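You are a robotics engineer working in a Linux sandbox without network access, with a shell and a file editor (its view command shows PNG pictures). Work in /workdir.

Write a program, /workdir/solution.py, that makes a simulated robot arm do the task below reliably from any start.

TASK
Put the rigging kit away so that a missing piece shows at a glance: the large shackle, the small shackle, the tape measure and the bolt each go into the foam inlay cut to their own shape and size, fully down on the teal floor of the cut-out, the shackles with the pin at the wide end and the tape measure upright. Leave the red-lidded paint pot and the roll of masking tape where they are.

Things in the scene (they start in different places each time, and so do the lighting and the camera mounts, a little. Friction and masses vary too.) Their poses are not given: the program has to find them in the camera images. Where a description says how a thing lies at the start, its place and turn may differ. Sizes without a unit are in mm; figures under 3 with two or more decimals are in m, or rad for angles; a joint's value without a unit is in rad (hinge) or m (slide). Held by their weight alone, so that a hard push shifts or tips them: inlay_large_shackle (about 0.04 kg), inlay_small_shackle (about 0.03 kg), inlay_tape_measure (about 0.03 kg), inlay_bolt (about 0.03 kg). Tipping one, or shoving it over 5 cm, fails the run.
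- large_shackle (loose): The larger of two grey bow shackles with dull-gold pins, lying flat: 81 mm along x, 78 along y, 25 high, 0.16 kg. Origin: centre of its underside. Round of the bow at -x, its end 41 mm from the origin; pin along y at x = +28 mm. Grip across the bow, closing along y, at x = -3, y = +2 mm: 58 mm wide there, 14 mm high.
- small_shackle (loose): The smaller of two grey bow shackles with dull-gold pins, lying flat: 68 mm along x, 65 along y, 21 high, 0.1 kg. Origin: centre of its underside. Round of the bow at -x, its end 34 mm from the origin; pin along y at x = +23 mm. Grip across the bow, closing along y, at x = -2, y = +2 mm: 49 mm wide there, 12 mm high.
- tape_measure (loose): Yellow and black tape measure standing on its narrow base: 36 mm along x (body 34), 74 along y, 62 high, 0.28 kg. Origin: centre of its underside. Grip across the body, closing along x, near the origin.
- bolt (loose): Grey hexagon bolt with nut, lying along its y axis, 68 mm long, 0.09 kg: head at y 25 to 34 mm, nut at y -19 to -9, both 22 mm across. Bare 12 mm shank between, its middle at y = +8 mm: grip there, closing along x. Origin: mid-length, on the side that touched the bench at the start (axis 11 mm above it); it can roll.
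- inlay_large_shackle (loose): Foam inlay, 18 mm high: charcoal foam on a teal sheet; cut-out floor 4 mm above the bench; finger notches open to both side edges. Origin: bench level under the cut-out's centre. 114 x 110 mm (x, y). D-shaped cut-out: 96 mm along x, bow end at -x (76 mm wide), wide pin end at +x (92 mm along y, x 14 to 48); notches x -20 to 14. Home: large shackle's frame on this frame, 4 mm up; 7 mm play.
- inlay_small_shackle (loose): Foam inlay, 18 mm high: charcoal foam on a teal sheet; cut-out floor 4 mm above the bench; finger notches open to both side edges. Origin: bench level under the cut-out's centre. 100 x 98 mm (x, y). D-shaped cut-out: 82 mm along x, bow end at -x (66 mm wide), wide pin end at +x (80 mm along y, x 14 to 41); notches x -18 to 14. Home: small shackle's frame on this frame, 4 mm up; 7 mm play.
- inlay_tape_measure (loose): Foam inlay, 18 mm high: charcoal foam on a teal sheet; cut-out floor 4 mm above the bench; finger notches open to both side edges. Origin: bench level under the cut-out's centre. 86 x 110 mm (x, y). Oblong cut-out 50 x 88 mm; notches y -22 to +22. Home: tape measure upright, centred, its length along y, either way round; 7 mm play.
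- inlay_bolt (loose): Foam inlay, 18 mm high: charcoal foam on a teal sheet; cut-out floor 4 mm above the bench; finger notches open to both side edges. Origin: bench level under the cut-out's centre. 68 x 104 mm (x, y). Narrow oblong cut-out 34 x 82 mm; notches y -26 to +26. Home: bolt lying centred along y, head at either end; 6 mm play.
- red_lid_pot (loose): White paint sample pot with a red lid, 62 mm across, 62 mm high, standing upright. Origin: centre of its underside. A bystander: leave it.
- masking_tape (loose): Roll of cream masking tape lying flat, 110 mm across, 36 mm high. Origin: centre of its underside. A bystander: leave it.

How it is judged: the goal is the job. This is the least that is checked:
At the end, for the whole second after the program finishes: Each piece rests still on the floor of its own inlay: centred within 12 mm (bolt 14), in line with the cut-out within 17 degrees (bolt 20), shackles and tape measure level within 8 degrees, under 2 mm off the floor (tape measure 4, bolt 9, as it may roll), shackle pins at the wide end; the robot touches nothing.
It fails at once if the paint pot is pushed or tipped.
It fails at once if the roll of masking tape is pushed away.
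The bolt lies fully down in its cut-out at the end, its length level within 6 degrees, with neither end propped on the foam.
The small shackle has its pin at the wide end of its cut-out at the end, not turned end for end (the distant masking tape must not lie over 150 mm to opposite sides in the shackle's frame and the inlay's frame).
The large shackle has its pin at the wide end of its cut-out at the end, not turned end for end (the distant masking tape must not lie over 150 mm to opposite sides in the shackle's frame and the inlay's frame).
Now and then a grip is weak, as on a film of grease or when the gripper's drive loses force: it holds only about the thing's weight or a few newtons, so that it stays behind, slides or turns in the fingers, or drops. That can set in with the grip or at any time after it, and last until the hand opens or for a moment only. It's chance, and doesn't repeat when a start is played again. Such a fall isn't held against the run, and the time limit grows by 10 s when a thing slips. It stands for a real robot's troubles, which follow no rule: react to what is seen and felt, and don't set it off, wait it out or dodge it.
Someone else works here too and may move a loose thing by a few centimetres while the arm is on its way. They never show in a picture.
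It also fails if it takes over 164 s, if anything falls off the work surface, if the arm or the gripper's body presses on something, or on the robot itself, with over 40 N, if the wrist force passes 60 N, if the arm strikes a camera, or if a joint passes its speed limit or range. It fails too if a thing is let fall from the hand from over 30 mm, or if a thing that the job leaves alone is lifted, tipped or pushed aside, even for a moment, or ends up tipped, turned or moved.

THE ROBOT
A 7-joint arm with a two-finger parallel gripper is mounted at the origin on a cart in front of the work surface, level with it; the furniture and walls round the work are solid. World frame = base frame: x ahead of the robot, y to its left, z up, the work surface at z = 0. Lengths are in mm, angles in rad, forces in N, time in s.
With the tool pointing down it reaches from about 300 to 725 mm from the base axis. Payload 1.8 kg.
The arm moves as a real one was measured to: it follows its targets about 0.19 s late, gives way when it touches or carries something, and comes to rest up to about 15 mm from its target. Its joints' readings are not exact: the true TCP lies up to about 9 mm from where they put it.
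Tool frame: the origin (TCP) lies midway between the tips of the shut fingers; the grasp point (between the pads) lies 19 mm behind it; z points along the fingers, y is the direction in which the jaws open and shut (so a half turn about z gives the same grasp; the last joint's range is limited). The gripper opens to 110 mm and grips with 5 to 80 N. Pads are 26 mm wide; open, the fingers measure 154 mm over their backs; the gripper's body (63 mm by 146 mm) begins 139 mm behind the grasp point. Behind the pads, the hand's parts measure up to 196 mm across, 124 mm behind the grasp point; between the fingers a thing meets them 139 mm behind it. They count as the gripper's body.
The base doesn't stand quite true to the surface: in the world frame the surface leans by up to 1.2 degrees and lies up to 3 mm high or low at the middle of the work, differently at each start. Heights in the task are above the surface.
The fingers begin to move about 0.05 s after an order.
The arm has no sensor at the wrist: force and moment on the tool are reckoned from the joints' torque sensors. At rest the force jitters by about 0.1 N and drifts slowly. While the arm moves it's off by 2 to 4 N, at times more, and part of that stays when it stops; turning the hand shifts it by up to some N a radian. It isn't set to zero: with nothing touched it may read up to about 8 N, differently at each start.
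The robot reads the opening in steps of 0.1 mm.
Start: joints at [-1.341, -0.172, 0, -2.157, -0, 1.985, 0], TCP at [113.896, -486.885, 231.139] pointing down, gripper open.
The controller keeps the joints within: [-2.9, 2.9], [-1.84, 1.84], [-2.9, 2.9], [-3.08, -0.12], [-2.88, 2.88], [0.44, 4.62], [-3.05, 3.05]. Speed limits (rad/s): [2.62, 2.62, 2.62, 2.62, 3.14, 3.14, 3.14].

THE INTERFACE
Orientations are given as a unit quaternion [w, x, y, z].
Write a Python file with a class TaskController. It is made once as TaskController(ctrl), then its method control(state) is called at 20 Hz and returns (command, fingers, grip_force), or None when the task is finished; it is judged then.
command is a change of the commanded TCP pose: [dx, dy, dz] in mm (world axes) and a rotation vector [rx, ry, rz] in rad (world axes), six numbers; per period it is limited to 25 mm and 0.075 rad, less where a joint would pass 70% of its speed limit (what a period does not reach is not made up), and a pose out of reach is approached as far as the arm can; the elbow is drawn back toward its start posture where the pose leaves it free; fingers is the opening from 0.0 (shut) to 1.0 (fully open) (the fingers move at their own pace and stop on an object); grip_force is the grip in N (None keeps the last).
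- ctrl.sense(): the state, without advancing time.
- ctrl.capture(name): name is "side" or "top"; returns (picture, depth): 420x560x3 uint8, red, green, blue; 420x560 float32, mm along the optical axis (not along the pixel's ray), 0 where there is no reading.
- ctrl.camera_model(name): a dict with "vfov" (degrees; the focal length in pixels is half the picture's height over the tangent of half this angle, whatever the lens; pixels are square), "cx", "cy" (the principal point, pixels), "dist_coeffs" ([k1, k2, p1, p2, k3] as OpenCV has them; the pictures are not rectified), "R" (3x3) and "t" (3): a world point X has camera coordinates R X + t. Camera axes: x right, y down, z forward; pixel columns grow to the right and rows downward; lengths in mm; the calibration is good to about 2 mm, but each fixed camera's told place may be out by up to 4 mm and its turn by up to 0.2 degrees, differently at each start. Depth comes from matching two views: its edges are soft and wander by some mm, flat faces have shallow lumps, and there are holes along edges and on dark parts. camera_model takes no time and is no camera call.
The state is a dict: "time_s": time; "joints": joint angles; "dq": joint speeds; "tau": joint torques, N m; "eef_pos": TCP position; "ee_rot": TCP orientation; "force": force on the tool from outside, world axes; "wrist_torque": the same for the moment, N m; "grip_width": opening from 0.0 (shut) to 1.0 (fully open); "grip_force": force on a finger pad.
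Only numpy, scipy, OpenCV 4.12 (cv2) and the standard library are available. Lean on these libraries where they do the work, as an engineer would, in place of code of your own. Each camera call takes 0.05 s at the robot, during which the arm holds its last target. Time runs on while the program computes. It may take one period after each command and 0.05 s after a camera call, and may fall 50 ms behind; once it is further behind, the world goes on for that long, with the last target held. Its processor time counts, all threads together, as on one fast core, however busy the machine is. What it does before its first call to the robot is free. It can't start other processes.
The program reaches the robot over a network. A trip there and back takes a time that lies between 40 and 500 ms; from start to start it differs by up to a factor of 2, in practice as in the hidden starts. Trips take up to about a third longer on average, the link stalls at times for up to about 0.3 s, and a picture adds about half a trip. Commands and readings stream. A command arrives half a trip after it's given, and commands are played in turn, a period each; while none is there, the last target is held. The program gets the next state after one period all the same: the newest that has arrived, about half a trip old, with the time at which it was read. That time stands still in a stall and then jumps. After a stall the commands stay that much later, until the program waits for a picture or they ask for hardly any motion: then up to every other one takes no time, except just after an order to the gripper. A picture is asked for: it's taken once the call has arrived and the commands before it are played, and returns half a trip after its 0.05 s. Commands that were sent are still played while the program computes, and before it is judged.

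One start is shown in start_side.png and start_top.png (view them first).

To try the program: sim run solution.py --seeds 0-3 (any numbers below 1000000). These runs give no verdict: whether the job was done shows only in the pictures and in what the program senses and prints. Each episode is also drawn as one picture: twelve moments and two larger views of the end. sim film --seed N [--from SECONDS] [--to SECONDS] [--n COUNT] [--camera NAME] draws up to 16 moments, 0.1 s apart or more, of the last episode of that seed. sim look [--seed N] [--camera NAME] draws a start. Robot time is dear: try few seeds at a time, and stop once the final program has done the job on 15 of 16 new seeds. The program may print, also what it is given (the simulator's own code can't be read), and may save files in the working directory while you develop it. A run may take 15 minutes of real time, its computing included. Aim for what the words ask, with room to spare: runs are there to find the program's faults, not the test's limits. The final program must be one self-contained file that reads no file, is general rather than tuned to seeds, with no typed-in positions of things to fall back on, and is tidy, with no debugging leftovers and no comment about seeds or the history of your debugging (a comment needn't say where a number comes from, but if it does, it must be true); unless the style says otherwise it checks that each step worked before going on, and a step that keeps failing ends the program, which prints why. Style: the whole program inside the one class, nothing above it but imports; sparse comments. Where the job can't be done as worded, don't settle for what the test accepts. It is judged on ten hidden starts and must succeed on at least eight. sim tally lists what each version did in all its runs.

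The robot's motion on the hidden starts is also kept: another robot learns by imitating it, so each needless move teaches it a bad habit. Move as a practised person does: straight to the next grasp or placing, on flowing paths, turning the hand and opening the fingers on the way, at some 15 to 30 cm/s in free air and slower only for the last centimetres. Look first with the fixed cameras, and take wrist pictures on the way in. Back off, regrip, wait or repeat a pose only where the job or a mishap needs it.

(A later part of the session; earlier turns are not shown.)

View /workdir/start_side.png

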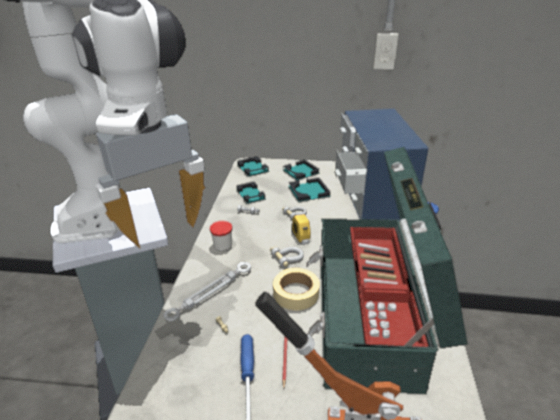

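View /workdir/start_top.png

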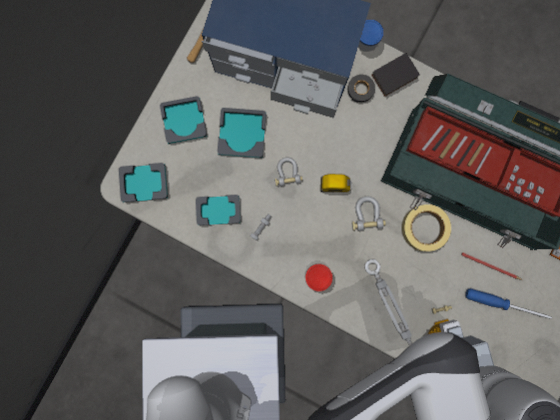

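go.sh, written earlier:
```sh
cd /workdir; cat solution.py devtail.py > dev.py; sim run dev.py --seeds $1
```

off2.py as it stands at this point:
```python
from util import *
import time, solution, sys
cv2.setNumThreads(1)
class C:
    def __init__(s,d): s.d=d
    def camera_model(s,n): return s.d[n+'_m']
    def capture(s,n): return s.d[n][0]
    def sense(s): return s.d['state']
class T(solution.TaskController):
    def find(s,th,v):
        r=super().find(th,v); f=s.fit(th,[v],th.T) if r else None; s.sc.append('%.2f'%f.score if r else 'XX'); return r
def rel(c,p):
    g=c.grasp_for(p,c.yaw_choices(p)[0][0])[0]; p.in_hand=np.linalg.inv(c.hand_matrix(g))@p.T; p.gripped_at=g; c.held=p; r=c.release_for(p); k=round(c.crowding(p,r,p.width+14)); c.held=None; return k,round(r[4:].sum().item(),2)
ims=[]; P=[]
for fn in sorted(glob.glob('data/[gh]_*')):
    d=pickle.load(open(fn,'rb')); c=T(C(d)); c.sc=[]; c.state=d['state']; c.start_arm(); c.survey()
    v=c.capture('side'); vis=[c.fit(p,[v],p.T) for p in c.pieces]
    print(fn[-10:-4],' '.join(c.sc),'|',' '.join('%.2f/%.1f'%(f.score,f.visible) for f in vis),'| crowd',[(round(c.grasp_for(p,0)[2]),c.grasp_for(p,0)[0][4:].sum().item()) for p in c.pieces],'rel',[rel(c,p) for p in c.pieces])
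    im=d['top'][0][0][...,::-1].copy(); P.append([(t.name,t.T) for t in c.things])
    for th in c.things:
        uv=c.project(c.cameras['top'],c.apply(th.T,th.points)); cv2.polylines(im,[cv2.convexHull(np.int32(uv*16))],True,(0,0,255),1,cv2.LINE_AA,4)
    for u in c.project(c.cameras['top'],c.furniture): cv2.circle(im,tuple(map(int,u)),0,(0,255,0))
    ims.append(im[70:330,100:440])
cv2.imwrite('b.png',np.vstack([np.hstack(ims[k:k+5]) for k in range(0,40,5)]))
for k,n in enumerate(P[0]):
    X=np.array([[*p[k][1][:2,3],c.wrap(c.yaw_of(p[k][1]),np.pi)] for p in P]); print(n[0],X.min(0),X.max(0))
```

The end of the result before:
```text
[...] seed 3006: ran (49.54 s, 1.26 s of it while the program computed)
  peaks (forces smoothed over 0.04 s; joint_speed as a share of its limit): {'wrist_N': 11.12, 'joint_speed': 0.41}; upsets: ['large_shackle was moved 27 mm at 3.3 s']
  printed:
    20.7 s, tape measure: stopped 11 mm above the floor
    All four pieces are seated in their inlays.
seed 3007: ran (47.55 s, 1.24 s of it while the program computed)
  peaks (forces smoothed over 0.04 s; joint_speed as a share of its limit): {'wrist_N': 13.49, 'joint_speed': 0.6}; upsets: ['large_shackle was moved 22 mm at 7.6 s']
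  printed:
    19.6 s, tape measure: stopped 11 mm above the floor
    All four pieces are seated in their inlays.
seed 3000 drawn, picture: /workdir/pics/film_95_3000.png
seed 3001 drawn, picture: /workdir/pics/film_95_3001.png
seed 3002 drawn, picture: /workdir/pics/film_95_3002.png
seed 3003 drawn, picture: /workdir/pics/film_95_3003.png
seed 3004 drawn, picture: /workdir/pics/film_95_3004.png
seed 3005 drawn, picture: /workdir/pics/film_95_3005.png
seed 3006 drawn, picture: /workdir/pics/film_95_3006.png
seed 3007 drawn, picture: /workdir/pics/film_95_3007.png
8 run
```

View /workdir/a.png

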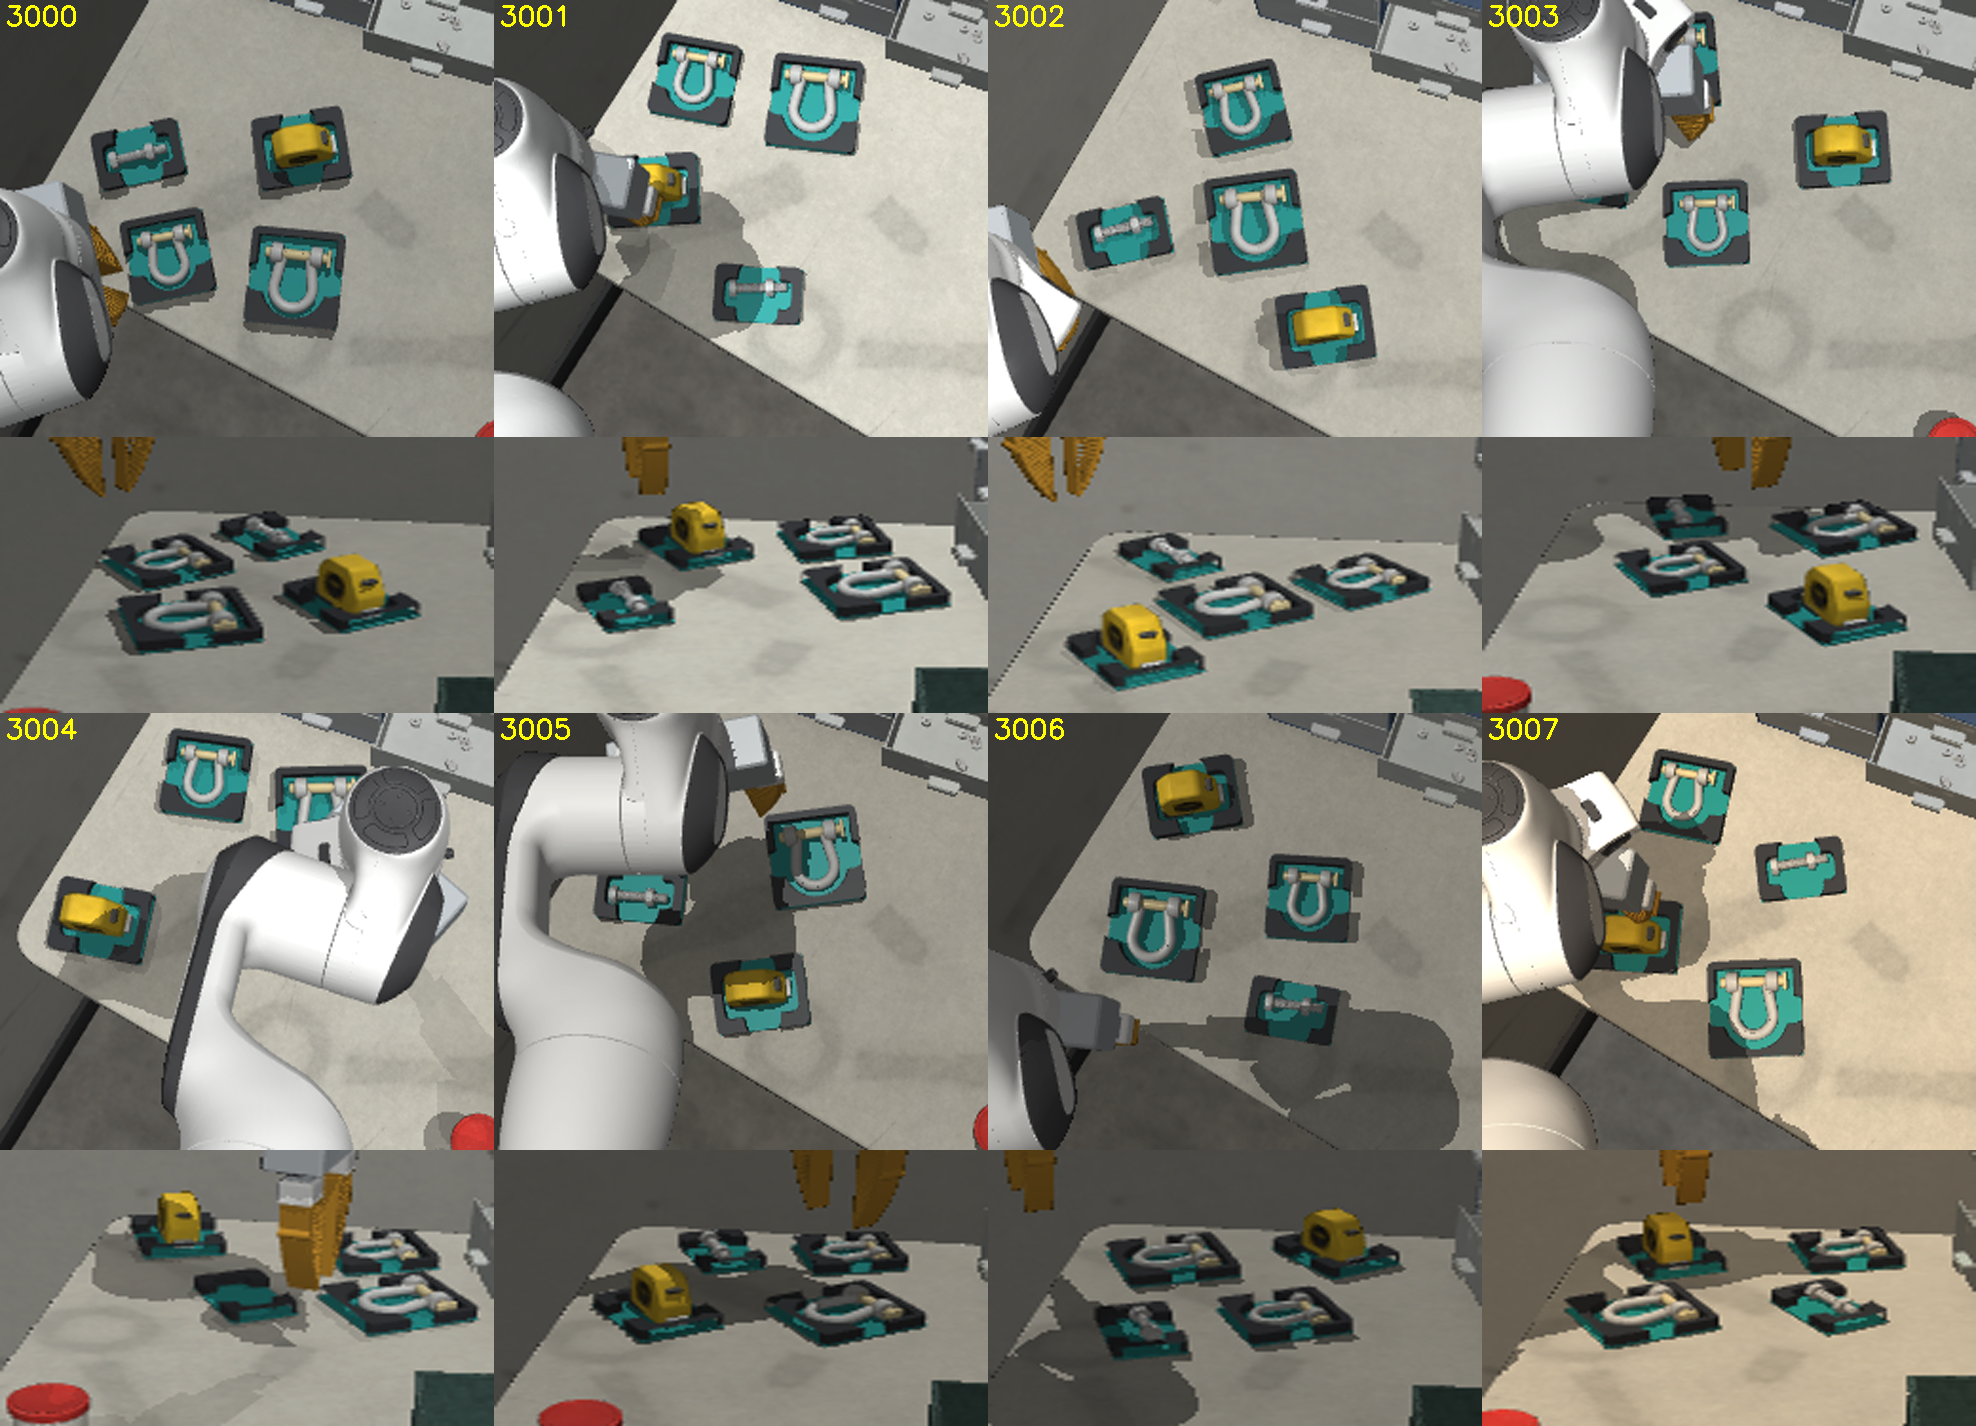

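```bash
cd /workdir && export OMP_NUM_THREADS=1; sim film --seed 3007 --from 17.5 --to 22.5 --n 8 --camera side; cp pics/$(ls -t pics | head -1) b.png; bash go.sh 3004,3006,3007 | tee out.txt; for k in $(grep -oE "log [0-9]+" out.txt | cut -c5-); do echo == $k; grep -E "fit tape.*side|fit bolt .*side|gentle|top: hand" data/r_$k.txt | head -42 | cut -c1-125; done
```

View /workdir/pics/film_95_3004.png

```text
picture: /workdir/pics/part_8_3007.png
seed 3004: ran (71.01 s, 2.33 s of it while the program computed)
  peaks (forces smoothed over 0.04 s; joint_speed as a share of its limit): {'wrist_N': 11.37, 'joint_speed': 0.5}
  printed:
    SEAT tape measure True off [1.8 1.3] 1.8 deg
    SEAT large shackle True off [ 1.5 -1.5] 0.1 deg
    39.5 s, bolt: the fingers met something on the way down
    SEAT small shackle True off [0.1 0.4] 0.5 deg
    SEAT bolt False off [  82.  -325.3] 47.8 deg
    41.8 s, bolt: not seated
    46.2 s, bolt: the fingers met something on the way down
    SEAT bolt False off [  82.  -325.5] 47.8 deg
    48.5 s, bolt: not seated
    53.1 s, bolt: the fingers met something on the way down
    SEAT bolt False off [  82.  -325.4] 47.9 deg
    55.6 s, bolt: not seated
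    60.1 s, bolt: the fingers met something on the way down
    SEAT bolt False off [  82.1 -325.4] 47.8 deg
    62.4 s, bolt: not seated
    67.1 s, bolt: the fingers met something on the way down
    SEAT bolt False off [  82.1 -325.2] 47.5 deg
    69.4 s, bolt: not seated
    Stopping: the bolt is still not seated after 5 tries
    log 785527 errors [-2.   4.7 -1.5 -9.2 27.7  3.7  0. ]
seed 3006: ran (46.3 s, 1.48 s of it while the program computed)
  peaks (forces smoothed over 0.04 s; joint_speed as a share of its limit): {'wrist_N': 9.56, 'joint_speed': 0.41}; upsets: ['large_shackle was moved 27 mm at 3.2 s']
  printed:
    SEAT tape measure True off [2.6 1. ] -0.3 deg
    SEAT small shackle True off [ 2.2 -0.7] -1.7 deg
    SEAT bolt True off [ 5.6 -0. ] 0.9 deg
    SEAT large shackle True off [ 2.3 -1.3] 0.2 deg
    All four pieces are seated in their inlays.
    log 911585 errors [-0.6  7.2 -2.6 -3.8 25.3 -2.2  0. ]
seed 3007: ran (44.68 s, 1.19 s of it while the program computed)
  peaks (forces smoothed over 0.04 s; joint_speed as a share of its limit): {'wrist_N': 8.11, 'joint_speed': 0.6}; upsets: ['large_shackle was moved 22 mm at 7.6 s']
  printed:
    SEAT bolt True off [7.5 0.6] 3.1 deg
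    SEAT tape measure True off [ 1.  -0.4] 1.0 deg
    SEAT large shackle True off [3.4 0.1] -0.1 deg
    SEAT small shackle True off [2.3 2.4] 0.3 deg
    All four pieces are seated in their inlays.
    log 570885 errors [-1.5  6.9 -2.3 -4.1 25.1 -2.1  0. ]
seed 3004 drawn, picture: /workdir/pics/film_98_3004.png
seed 3006 drawn, picture: /workdir/pics/film_98_3006.png
seed 3007 drawn, picture: /workdir/pics/film_98_3007.png
3 run
== 785527
  4.6   top: hand err [ 1.1  0.7 -1.9 -1.2  3.1  4. ] w 58.0 gf 0.0 F [-0.9 -2.1 -0.2]
  4.6     fit tape measure         side+top d [0.  3.4 0. ] [ 0.    0.   -0.03] sc 0.95 vis 0.81
  4.6 move [ 397.64 -322.8    12.     -0.75    0.      0.  ] open 58 {'gentle': True}
  6.4   top: hand err [ 0.1  0.  -1.6  0.8 -0.7 -0.7] w 58.0 gf 0.0 F [-0.3 -2.2 -0.7]
 10.2   top: hand err [-1.4 -1.  -1.5 -0.4  5.5  0.2] w 37.7 gf 34.7 F [-2.3 -1.4 -4.5]
 10.2     fit tape measure inlay   side+top d [0.2 0.5 0. ] [0. 0. 0.] sc 0.94 vis 0.86
 10.2 move [529.46 157.43  13.73  -1.76   0.     0.  ] open 0 {'gentle': True}
 11.9   top: hand err [ 0.4 -0.5 -0.7 -0.6 -2.8 -0.4] w 37.7 gf 34.8 F [-1.5 -1.1  0.2]
 14.8 move [ 413.14 -162.56    1.     -0.5     0.      0.  ] open 80 {'gentle': True}
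 16.6   top: hand err [ 0.6  0.1 -2.1  1.  -1.4 -0.8] w 80.0 gf 0.0 F [ 0.1  0.3 -1.5]
 20.2 move [656.14 -97.51   4.5   -3.11   0.05   0.  ] open 0 {'gentle': True}
 22.1   top: hand err [ 0.7 -1.9 -0.3 -2.1 -0.3  0.1] w 58.1 gf 35.4 F [-2.4  2.5 -3.4]
 25.8 move [ 511.68 -304.08    1.     -0.57    0.      0.  ] open 71 {'gentle': True}
 27.5   top: hand err [ 0.7 -0.2 -0.5 -0.8 -1.   0.9] w 71.0 gf 0.0 F [ 0.3  0.4 -1.1]
 31.8 move [702.11  41.51   4.     3.01   0.     0.  ] open 0 {'gentle': True}
 33.7   top: hand err [ 0.3  1.   0.1 -0.  -1.3  1.5] w 48.2 gf 35.0 F [-3.1  1.5 -0. ]
 38.0   top: hand err [ 0.8  2.  -2.4  2.8 -1.3  2.7] w 36.0 gf 0.0 F [-3.   3.3  0.4]
 38.0     fit bolt                 side+top d [0. 0. 0.] [0. 0. 0.] sc 0.00 vis 0.00
 38.0 move [ 609.44 -353.41    1.      2.41    0.      0.  ] open 36 {'gentle': True}
 39.5   top: hand err [ 1.3 -3.1 14.1 -8.1 -8.3 -3.6] w 36.0 gf 0.0 F [-5.1  3.4  7.8]
 41.8   top: hand err [-1.5  0.8 -1.5 -2.3  3.   1.3] w 36.0 gf 0.0 F [-1.2  2.5 -0.1]
 44.5   top: hand err [-0.5  1.6 -1.   1.6 -1.2 -0.8] w 36.0 gf 0.0 F [-1.2  4.2 -0.7]
 44.5     fit bolt                 side+top d [0. 0. 0.] [0. 0. 0.] sc 0.00 vis 0.00
 44.5 move [ 609.19 -353.27    1.      2.41    0.      0.  ] open 36 {'gentle': True}
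 46.2   top: hand err [ 2.8 -2.5 13.8 -5.3 -9.7  2.1] w 36.0 gf 0.0 F [-3.9  3.   5.9]
 48.5   top: hand err [-1.9  0.2 -1.  -2.4  3.5  0.2] w 36.0 gf 0.0 F [-0.7  2.2 -0.1]
 51.3   top: hand err [-1.3  1.8 -0.9  0.4  0.5 -0.5] w 36.0 gf 0.0 F [-2.3  3.  -0.2]
 51.3     fit bolt                 side+top d [0. 0. 0.] [0. 0. 0.] sc 0.00 vis 0.00
 51.3 move [ 609.2  -353.37    1.      2.41    0.      0.  ] open 36 {'gentle': True}
 53.1   top: hand err [  3.5  -0.8  13.3  -0.2 -11.9   1.1] w 36.0 gf 0.0 F [-3.7  2.8  6. ]
 55.6   top: hand err [-1.7  0.4 -0.5 -2.9  3.8  0.4] w 36.0 gf 0.0 F [-1.3  3.8  0.5]
 58.2   top: hand err [-0.8  0.7 -1.7 -0.7 -0.1 -0.4] w 36.0 gf 0.0 F [-3.   3.2 -0.3]
 58.2     fit bolt                 side+top d [0. 0. 0.] [0. 0. 0.] sc 0.00 vis 0.00
 58.2 move [ 609.17 -353.36    1.      2.42    0.      0.  ] open 36 {'gentle': True}
 60.1   top: hand err [  3.6  -0.5  13.2   1.7 -12.7   1.5] w 36.0 gf 0.0 F [-4.2  2.8  6.9]
 62.4   top: hand err [-1.8  0.4 -1.1 -2.8  3.2  0.8] w 36.0 gf 0.0 F [-1.6  2.2  0.7]
 65.3   top: hand err [-0.8  0.8 -1.  -0.3 -0.1 -0.6] w 36.0 gf 0.0 F [-1.2  1.4  0.5]
 65.3     fit bolt                 side+top d [0. 0. 0.] [0. 0. 0.] sc 0.00 vis 0.00
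 65.3 move [ 609.32 -353.31    1.      2.41    0.      0.  ] open 36 {'gentle': True}
 67.1   top: hand err [  3.2  -0.5  13.2   0.7 -11.3   1.5] w 36.0 gf 0.0 F [-3.3  2.6  5.3]
 69.4   top: hand err [-2.4  0.1 -0.8 -2.4  5.6  0.4] w 36.0 gf 0.0 F [-0.9  3.4 -1.1]
== 911585
  5.2   top: hand err [ 0.2  1.1  0.  -0.8  1.9 -0.1] w 44.0 gf 0.0 F [-0.6  1.3 -2.4]
  5.2     fit bolt                 side+top d [-1.1 -0.7  0. ] [ 0.    0.   -0.01] sc 0.94 vis 0.62
  5.2 move [ 560.52 -307.51    1.     -1.93    0.      0.  ] open 44 {'gentle': True}
  7.0   top: hand err [ 0.4 -0.1 -0.9 -0.8 -0.8  0.4] w 44.0 gf 0.0 F [-0.2  1.3 -1.9]
 10.4   top: hand err [ 0.1  0.2 -2.5  1.7  2.6 -0.3] w 13.6 gf 35.0 F [-0.   0.1 -3.4]
 10.4     fit bolt inlay           side+top d [-0.1  2.3  0. ] [ 0.    0.   -0.02] sc 0.94 vis 0.94
 10.4 move [433.62 -53.79   4.07  -1.72   0.     0.  ] open 0 {'gentle': True}
 12.1   top: hand err [ 1.1 -0.7  0.9 -1.1 -3.8 -2.7] w 13.7 gf 35.6 F [-1.3  1.9 -0.6]
 14.4     fit tape measure         side     d [-0.8 -0.7  0. ] [ 0.    0.   -0.01] sc 0.95 vis 0.92
 14.4 move [ 530.72 -192.67   12.     -1.14    0.      0.  ] open 58 {'gentle': True}
 16.2   top: hand err [ 1.  -0.9 -1.2 -0.6 -2.3 -0.3] w 58.0 gf 0.0 F [-0.5  0.8 -2.6]
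 19.0     fit tape measure inlay   side     d [0.1 1.1 0. ] [ 0.    0.   -0.02] sc 0.92 vis 0.87
 19.0 move [690.99  64.75  14.59  -1.39   0.     0.  ] open 0 {'gentle': True}
 20.6   top: hand err [ 0.4  0.7  0.8  2.9 -1.7 -1.1] w 37.8 gf 34.5 F [-0.6  1.7 -3.5]
 24.0 move [ 410.12 -212.22    1.     -3.45    0.      0.  ] open 71 {'gentle': True}
 25.8   top: hand err [ 0.2 -0.9 -0.8  0.5  1.8  0.7] w 71.3 gf 2.0 F [2.5 3.  3.4]
 30.1 move [564.99 -75.08   4.01  -0.02   0.     0.  ] open 0 {'gentle': True}
 32.3   top: hand err [-0.3 -0.3  0.4 -2.3 -3.3 -0.7] w 48.3 gf 35.1 F [ 0.9 -0.  -1.4]
 34.8 move [ 413.53 -292.94    1.      0.22    0.      0.  ] open 80 {'gentle': True}
 36.5   top: hand err [-0.2  0.4 -1.2  1.2  0.6 -0.3] w 80.3 gf 1.6 F [0.9 1.1 2.4]
 40.3 move [523.92 108.14   4.     3.04   0.     0.  ] open 0 {'gentle': True}
 42.3   top: hand err [ 0.8 -0.1  0.8  0.9 -2.1 -0.5] w 58.0 gf 35.5 F [ 1.3  2.3 -1.7]
 44.5   top: hand err [-1.4 -0.7 -1.9 -0.4  2.6 -2.5] w 72.0 gf 0.0 F [ 2.2  2.1 -2.5]
== 570885
  4.5   top: hand err [ 0.6  1.2 -0.8 -0.2  1.5 -1.7] w 44.0 gf 0.0 F [-1.4 -0.1 -1.8]
  4.5     fit bolt                 side+top d [-0.5  0.2  0. ] [ 0.    0.   -0.01] sc 0.92 vis 0.87
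  4.5 move [ 435.46 -414.6     1.     -0.88    0.      0.  ] open 44 {'gentle': True}
  6.2   top: hand err [-0.2 -0.1  0.5 -0.3 -0.7 -0.4] w 44.1 gf 0.4 F [-0.8  0.4  0.8]
  9.6   top: hand err [-0.6 -0.6 -1.6 -3.8  2.2  1.8] w 13.6 gf 35.0 F [-1.3 -0.6 -3.5]
  9.6     fit bolt inlay           side+top d [-0.6  0.2  0. ] [ 0.    0.   -0.01] sc 0.93 vis 0.95
  9.6 move [609.3  -73.15   4.48  -1.42   0.     0.  ] open 0 {'gentle': True}
 11.2   top: hand err [ 0.9 -0.2  0.5  1.3 -3.1  1.9] w 13.6 gf 35.0 F [-1.4 -0.1 -0.1]
 13.6     fit tape measure         side     d [ 0.2 -0.7  0. ] [0.   0.   0.02] sc 0.96 vis 0.98
 13.6 move [ 395.13 -195.84   12.     -1.31    0.      0.  ] open 58 {'gentle': True}
 15.3   top: hand err [-0.2  0.6 -2.3  1.2  0.6 -0.2] w 58.0 gf 0.0 F [-0.4 -0.9 -0.3]
 18.1     fit tape measure inlay   side     d [-0.  -0.6  0. ] [ 0.  0. -0.] sc 0.93 vis 0.86
 18.1 move [525.99 117.29  13.5   -1.61   0.     0.  ] open 0 {'gentle': True}
 19.7   top: hand err [-0.2 -0.4  0.1 -0.9 -0.4 -1.8] w 37.7 gf 34.6 F [ 0.7 -0.9 -1.4]
 22.6 move [ 594.34 -211.04    1.     -2.72    0.      0.  ] open 80 {'gentle': True}
 24.4   top: hand err [ 0.5 -0.5 -0.7 -0.9 -1.8  0.5] w 80.1 gf 0.5 F [-1.5  2.  -0.2]
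 28.0 move [437.88 -30.61   4.34   0.06   0.     0.  ] open 0 {'gentle': True}
 29.9   top: hand err [ 0.9 -0.1  1.3 -0.7 -2.5 -0. ] w 58.1 gf 35.2 F [0.3 0.8 0.5]
 33.7   top: hand err [ 0.2  1.2 -0.8  0.5 -1.8 -0.7] w 63.0 gf 0.0 F [-0.6  4.2 -2. ]
 33.7 move [ 592.41 -391.44    3.      2.32    0.2     0.  ] open 63 {'gentle': True}
 35.3   top: hand err [ 2.5  4.7  0.5  5.2 -3.1  0.1] w 63.2 gf 1.6 F [ 0.   6.3 -0.4]
 39.0 move [693.99  60.39   7.36  -0.17   0.2    0.  ] open 0 {'gentle': True}
 41.0   top: hand err [-0.3  1.1 -0.3  2.2  1.2 -0.2] w 48.2 gf 35.0 F [ 1.5  0.8 -2.3]
 43.0   top: hand err [-3.5  2.  -7.3 -3.5 12.3  0.4] w 63.0 gf 0.0 F [ 0.8  0.2 -2.6]
```

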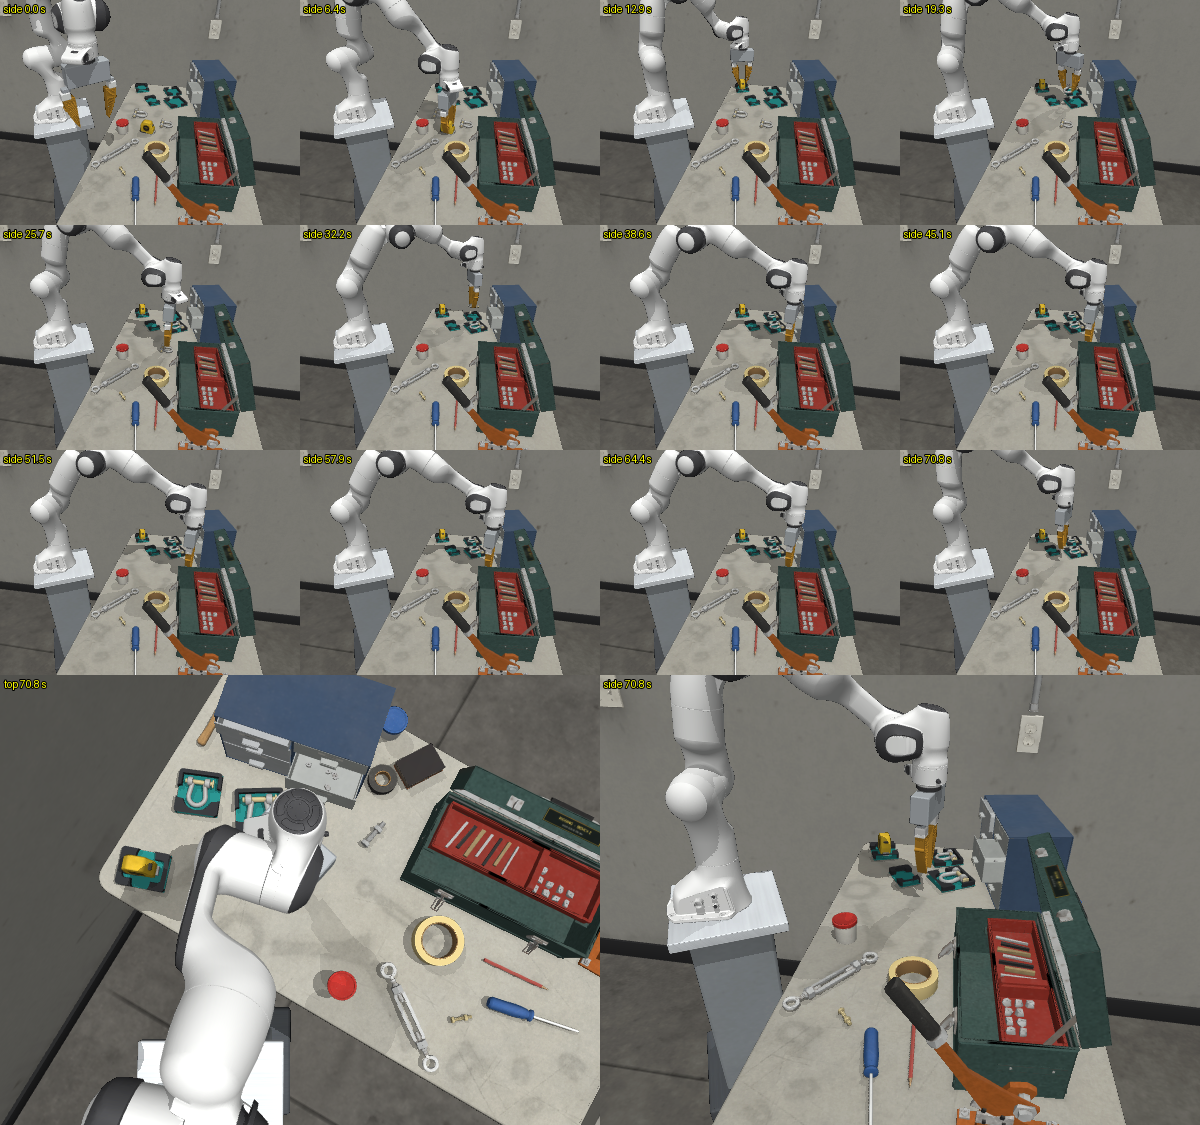

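```bash
cd /workdir && cat > off9.py <<'E'
exec(open('off2.py').read().split('ims=[]')[0])
for fn in sorted(glob.glob('data/[gh]_*'))[:40:5]:
    d=pickle.load(open(fn,'rb')); c=T(C(d)); c.sc=[]; c.state=d['state']; c.start_arm(); c.survey()
    f=c.furniture; m=(f[:,0]>630)&(f[:,0]<690)&(f[:,1]>-320)&(f[:,1]<-150)&(f[:,2]>70)&(f[:,2]<200); o=[np.percentile(f[m,2],[25,50,90,100]).round()]
    H=c.hand_matrix(np.array([609.3,-353.3,0,2.41,0,0])); L=c.apply(np.linalg.inv(H),f); k=(abs(L[:,0])<36)&(abs(L[:,1])<77)&(f[:,2]>70)
    v=c.capture('side'); cam=v.camera; P=(cam.eye+cam.rays@cam.R*v.depth[...,None]).reshape(-1,3); m=(P[:,0]>635)&(P[:,0]<670)&(P[:,1]>-330)&(P[:,1]<-280)&(P[:,2]>70)
    print(o,np.percentile(P[m,2],[50,90,99,100]).round(),(L[k]*[1,1,-1]).round().astype(int).tolist()[:9])
E
OMP_NUM_THREADS=1 python off9.py; cat > off10.py <<'E'
import pickle,numpy as np,solution
for st in pickle.load(open('data/inhand_sol_v7.pkl','rb')):
    c=object.__new__(solution.TaskController); v=st.pop('_v'); c.__dict__.update(st); p=c.held
    if p.name!='tape measure': continue
    r=[]; ih=p.in_hand.copy()
    for true in(0,6,11,20,30):
        p.in_hand=ih.copy(); p.in_hand[2,3]-=true; hand=c.hand_pose(); T=hand@p.in_hand; down=np.r_[hand[:3,2],0,0,0]
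        fs=[c.fit(p,[v],c.displaced(T,s*down),down[None]) for s in(0,18)]; f=max(fs,key=lambda f:f.score)
        r.append('%5.1f(%.2f)'%((f.T-T)[:3,3]@down[:3],f.score))
    print(*r)
E
OMP_NUM_THREADS=1 python off10.py
```

View /workdir/b.png

```text
[array([138., 149., 153., 160.])] [132. 147. 149. 150.] [[9, 57, 143], [13, 62, 149], [17, 66, 149], [21, 71, 150], [25, 75, 150], [0, 57, 128], [4, 61, 144], [-4, 61, 128], [0, 65, 148]]
[array([145., 151., 161., 161.])] [137. 153. 156. 156.] [[4, 61, 149], [8, 66, 151], [12, 70, 151], [16, 75, 151], [0, 65, 154], [-5, 69, 154], [-13, 69, 154], [-9, 73, 154], [-18, 73, 156]]
[array([145., 151., 158., 160.])] [138. 151. 154. 157.] [[5, 53, 152], [9, 57, 153], [13, 62, 153], [17, 66, 153], [21, 71, 153], [25, 75, 150], [0, 57, 152], [4, 61, 153], [8, 66, 153]]
[array([142., 150., 154., 158.])] [126. 143. 145. 147.] [[21, 62, 150], [25, 67, 150], [29, 71, 150], [13, 62, 147], [17, 66, 153], [25, 75, 154], [8, 66, 147], [4, 70, 147], [-1, 74, 141]]
[array([145., 151., 158., 162.])] [132. 153. 157. 157.] [[9, 57, 147], [13, 62, 148], [17, 66, 150], [21, 71, 153], [25, 75, 153], [4, 61, 153], [0, 65, 153], [-9, 65, 159], [-5, 69, 159]]
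[array([145., 153., 157., 161.])] [138. 151. 154. 157.] [[17, 58, 142], [21, 62, 154], [25, 67, 154], [29, 71, 154], [33, 75, 154], [9, 57, 95], [13, 62, 152], [4, 61, 153], [8, 66, 153]]
[array([146., 152., 156., 160.])] [136. 150. 152. 153.] [[17, 58, 156], [21, 62, 156], [25, 67, 156], [33, 75, 154], [13, 62, 156], [21, 71, 156], [25, 75, 156], [4, 61, 150], [8, 66, 156]]
[array([144., 149., 154., 159.])] [133. 148. 151. 152.] [[17, 58, 148], [21, 62, 153], [25, 67, 153], [29, 71, 153], [13, 62, 148], [25, 75, 153], [8, 66, 148], [4, 70, 150], [8, 74, 153]]
 -1.5(0.93)   4.5(0.93)   9.4(0.93)  18.6(0.93)  28.5(0.93)
  1.4(0.90)   7.4(0.90)  12.4(0.91)  21.1(0.90)  31.3(0.91)
  0.5(0.84)   6.5(0.85)  11.4(0.85)  20.5(0.85)  30.4(0.85)
  4.1(0.83)  10.1(0.83)  15.1(0.84)  24.1(0.83)  34.0(0.83)
  5.0(0.83)  10.8(0.83)  15.3(0.83)  24.5(0.83)  34.2(0.83)
  7.8(0.89)  13.5(0.89)  18.2(0.89)  25.9(0.89)  37.0(0.89)
  1.0(0.84)   6.9(0.84)  12.7(0.85)  21.1(0.85)  33.4(0.88)
  1.6(0.87)   7.6(0.88)  12.6(0.89)  20.9(0.88)  31.6(0.89)
  1.6(0.81)   7.6(0.81)  12.6(0.82)  21.6(0.81)  31.5(0.82)
  1.3(0.87)   7.2(0.87)  12.2(0.87)  21.2(0.87)  31.0(0.87)
```

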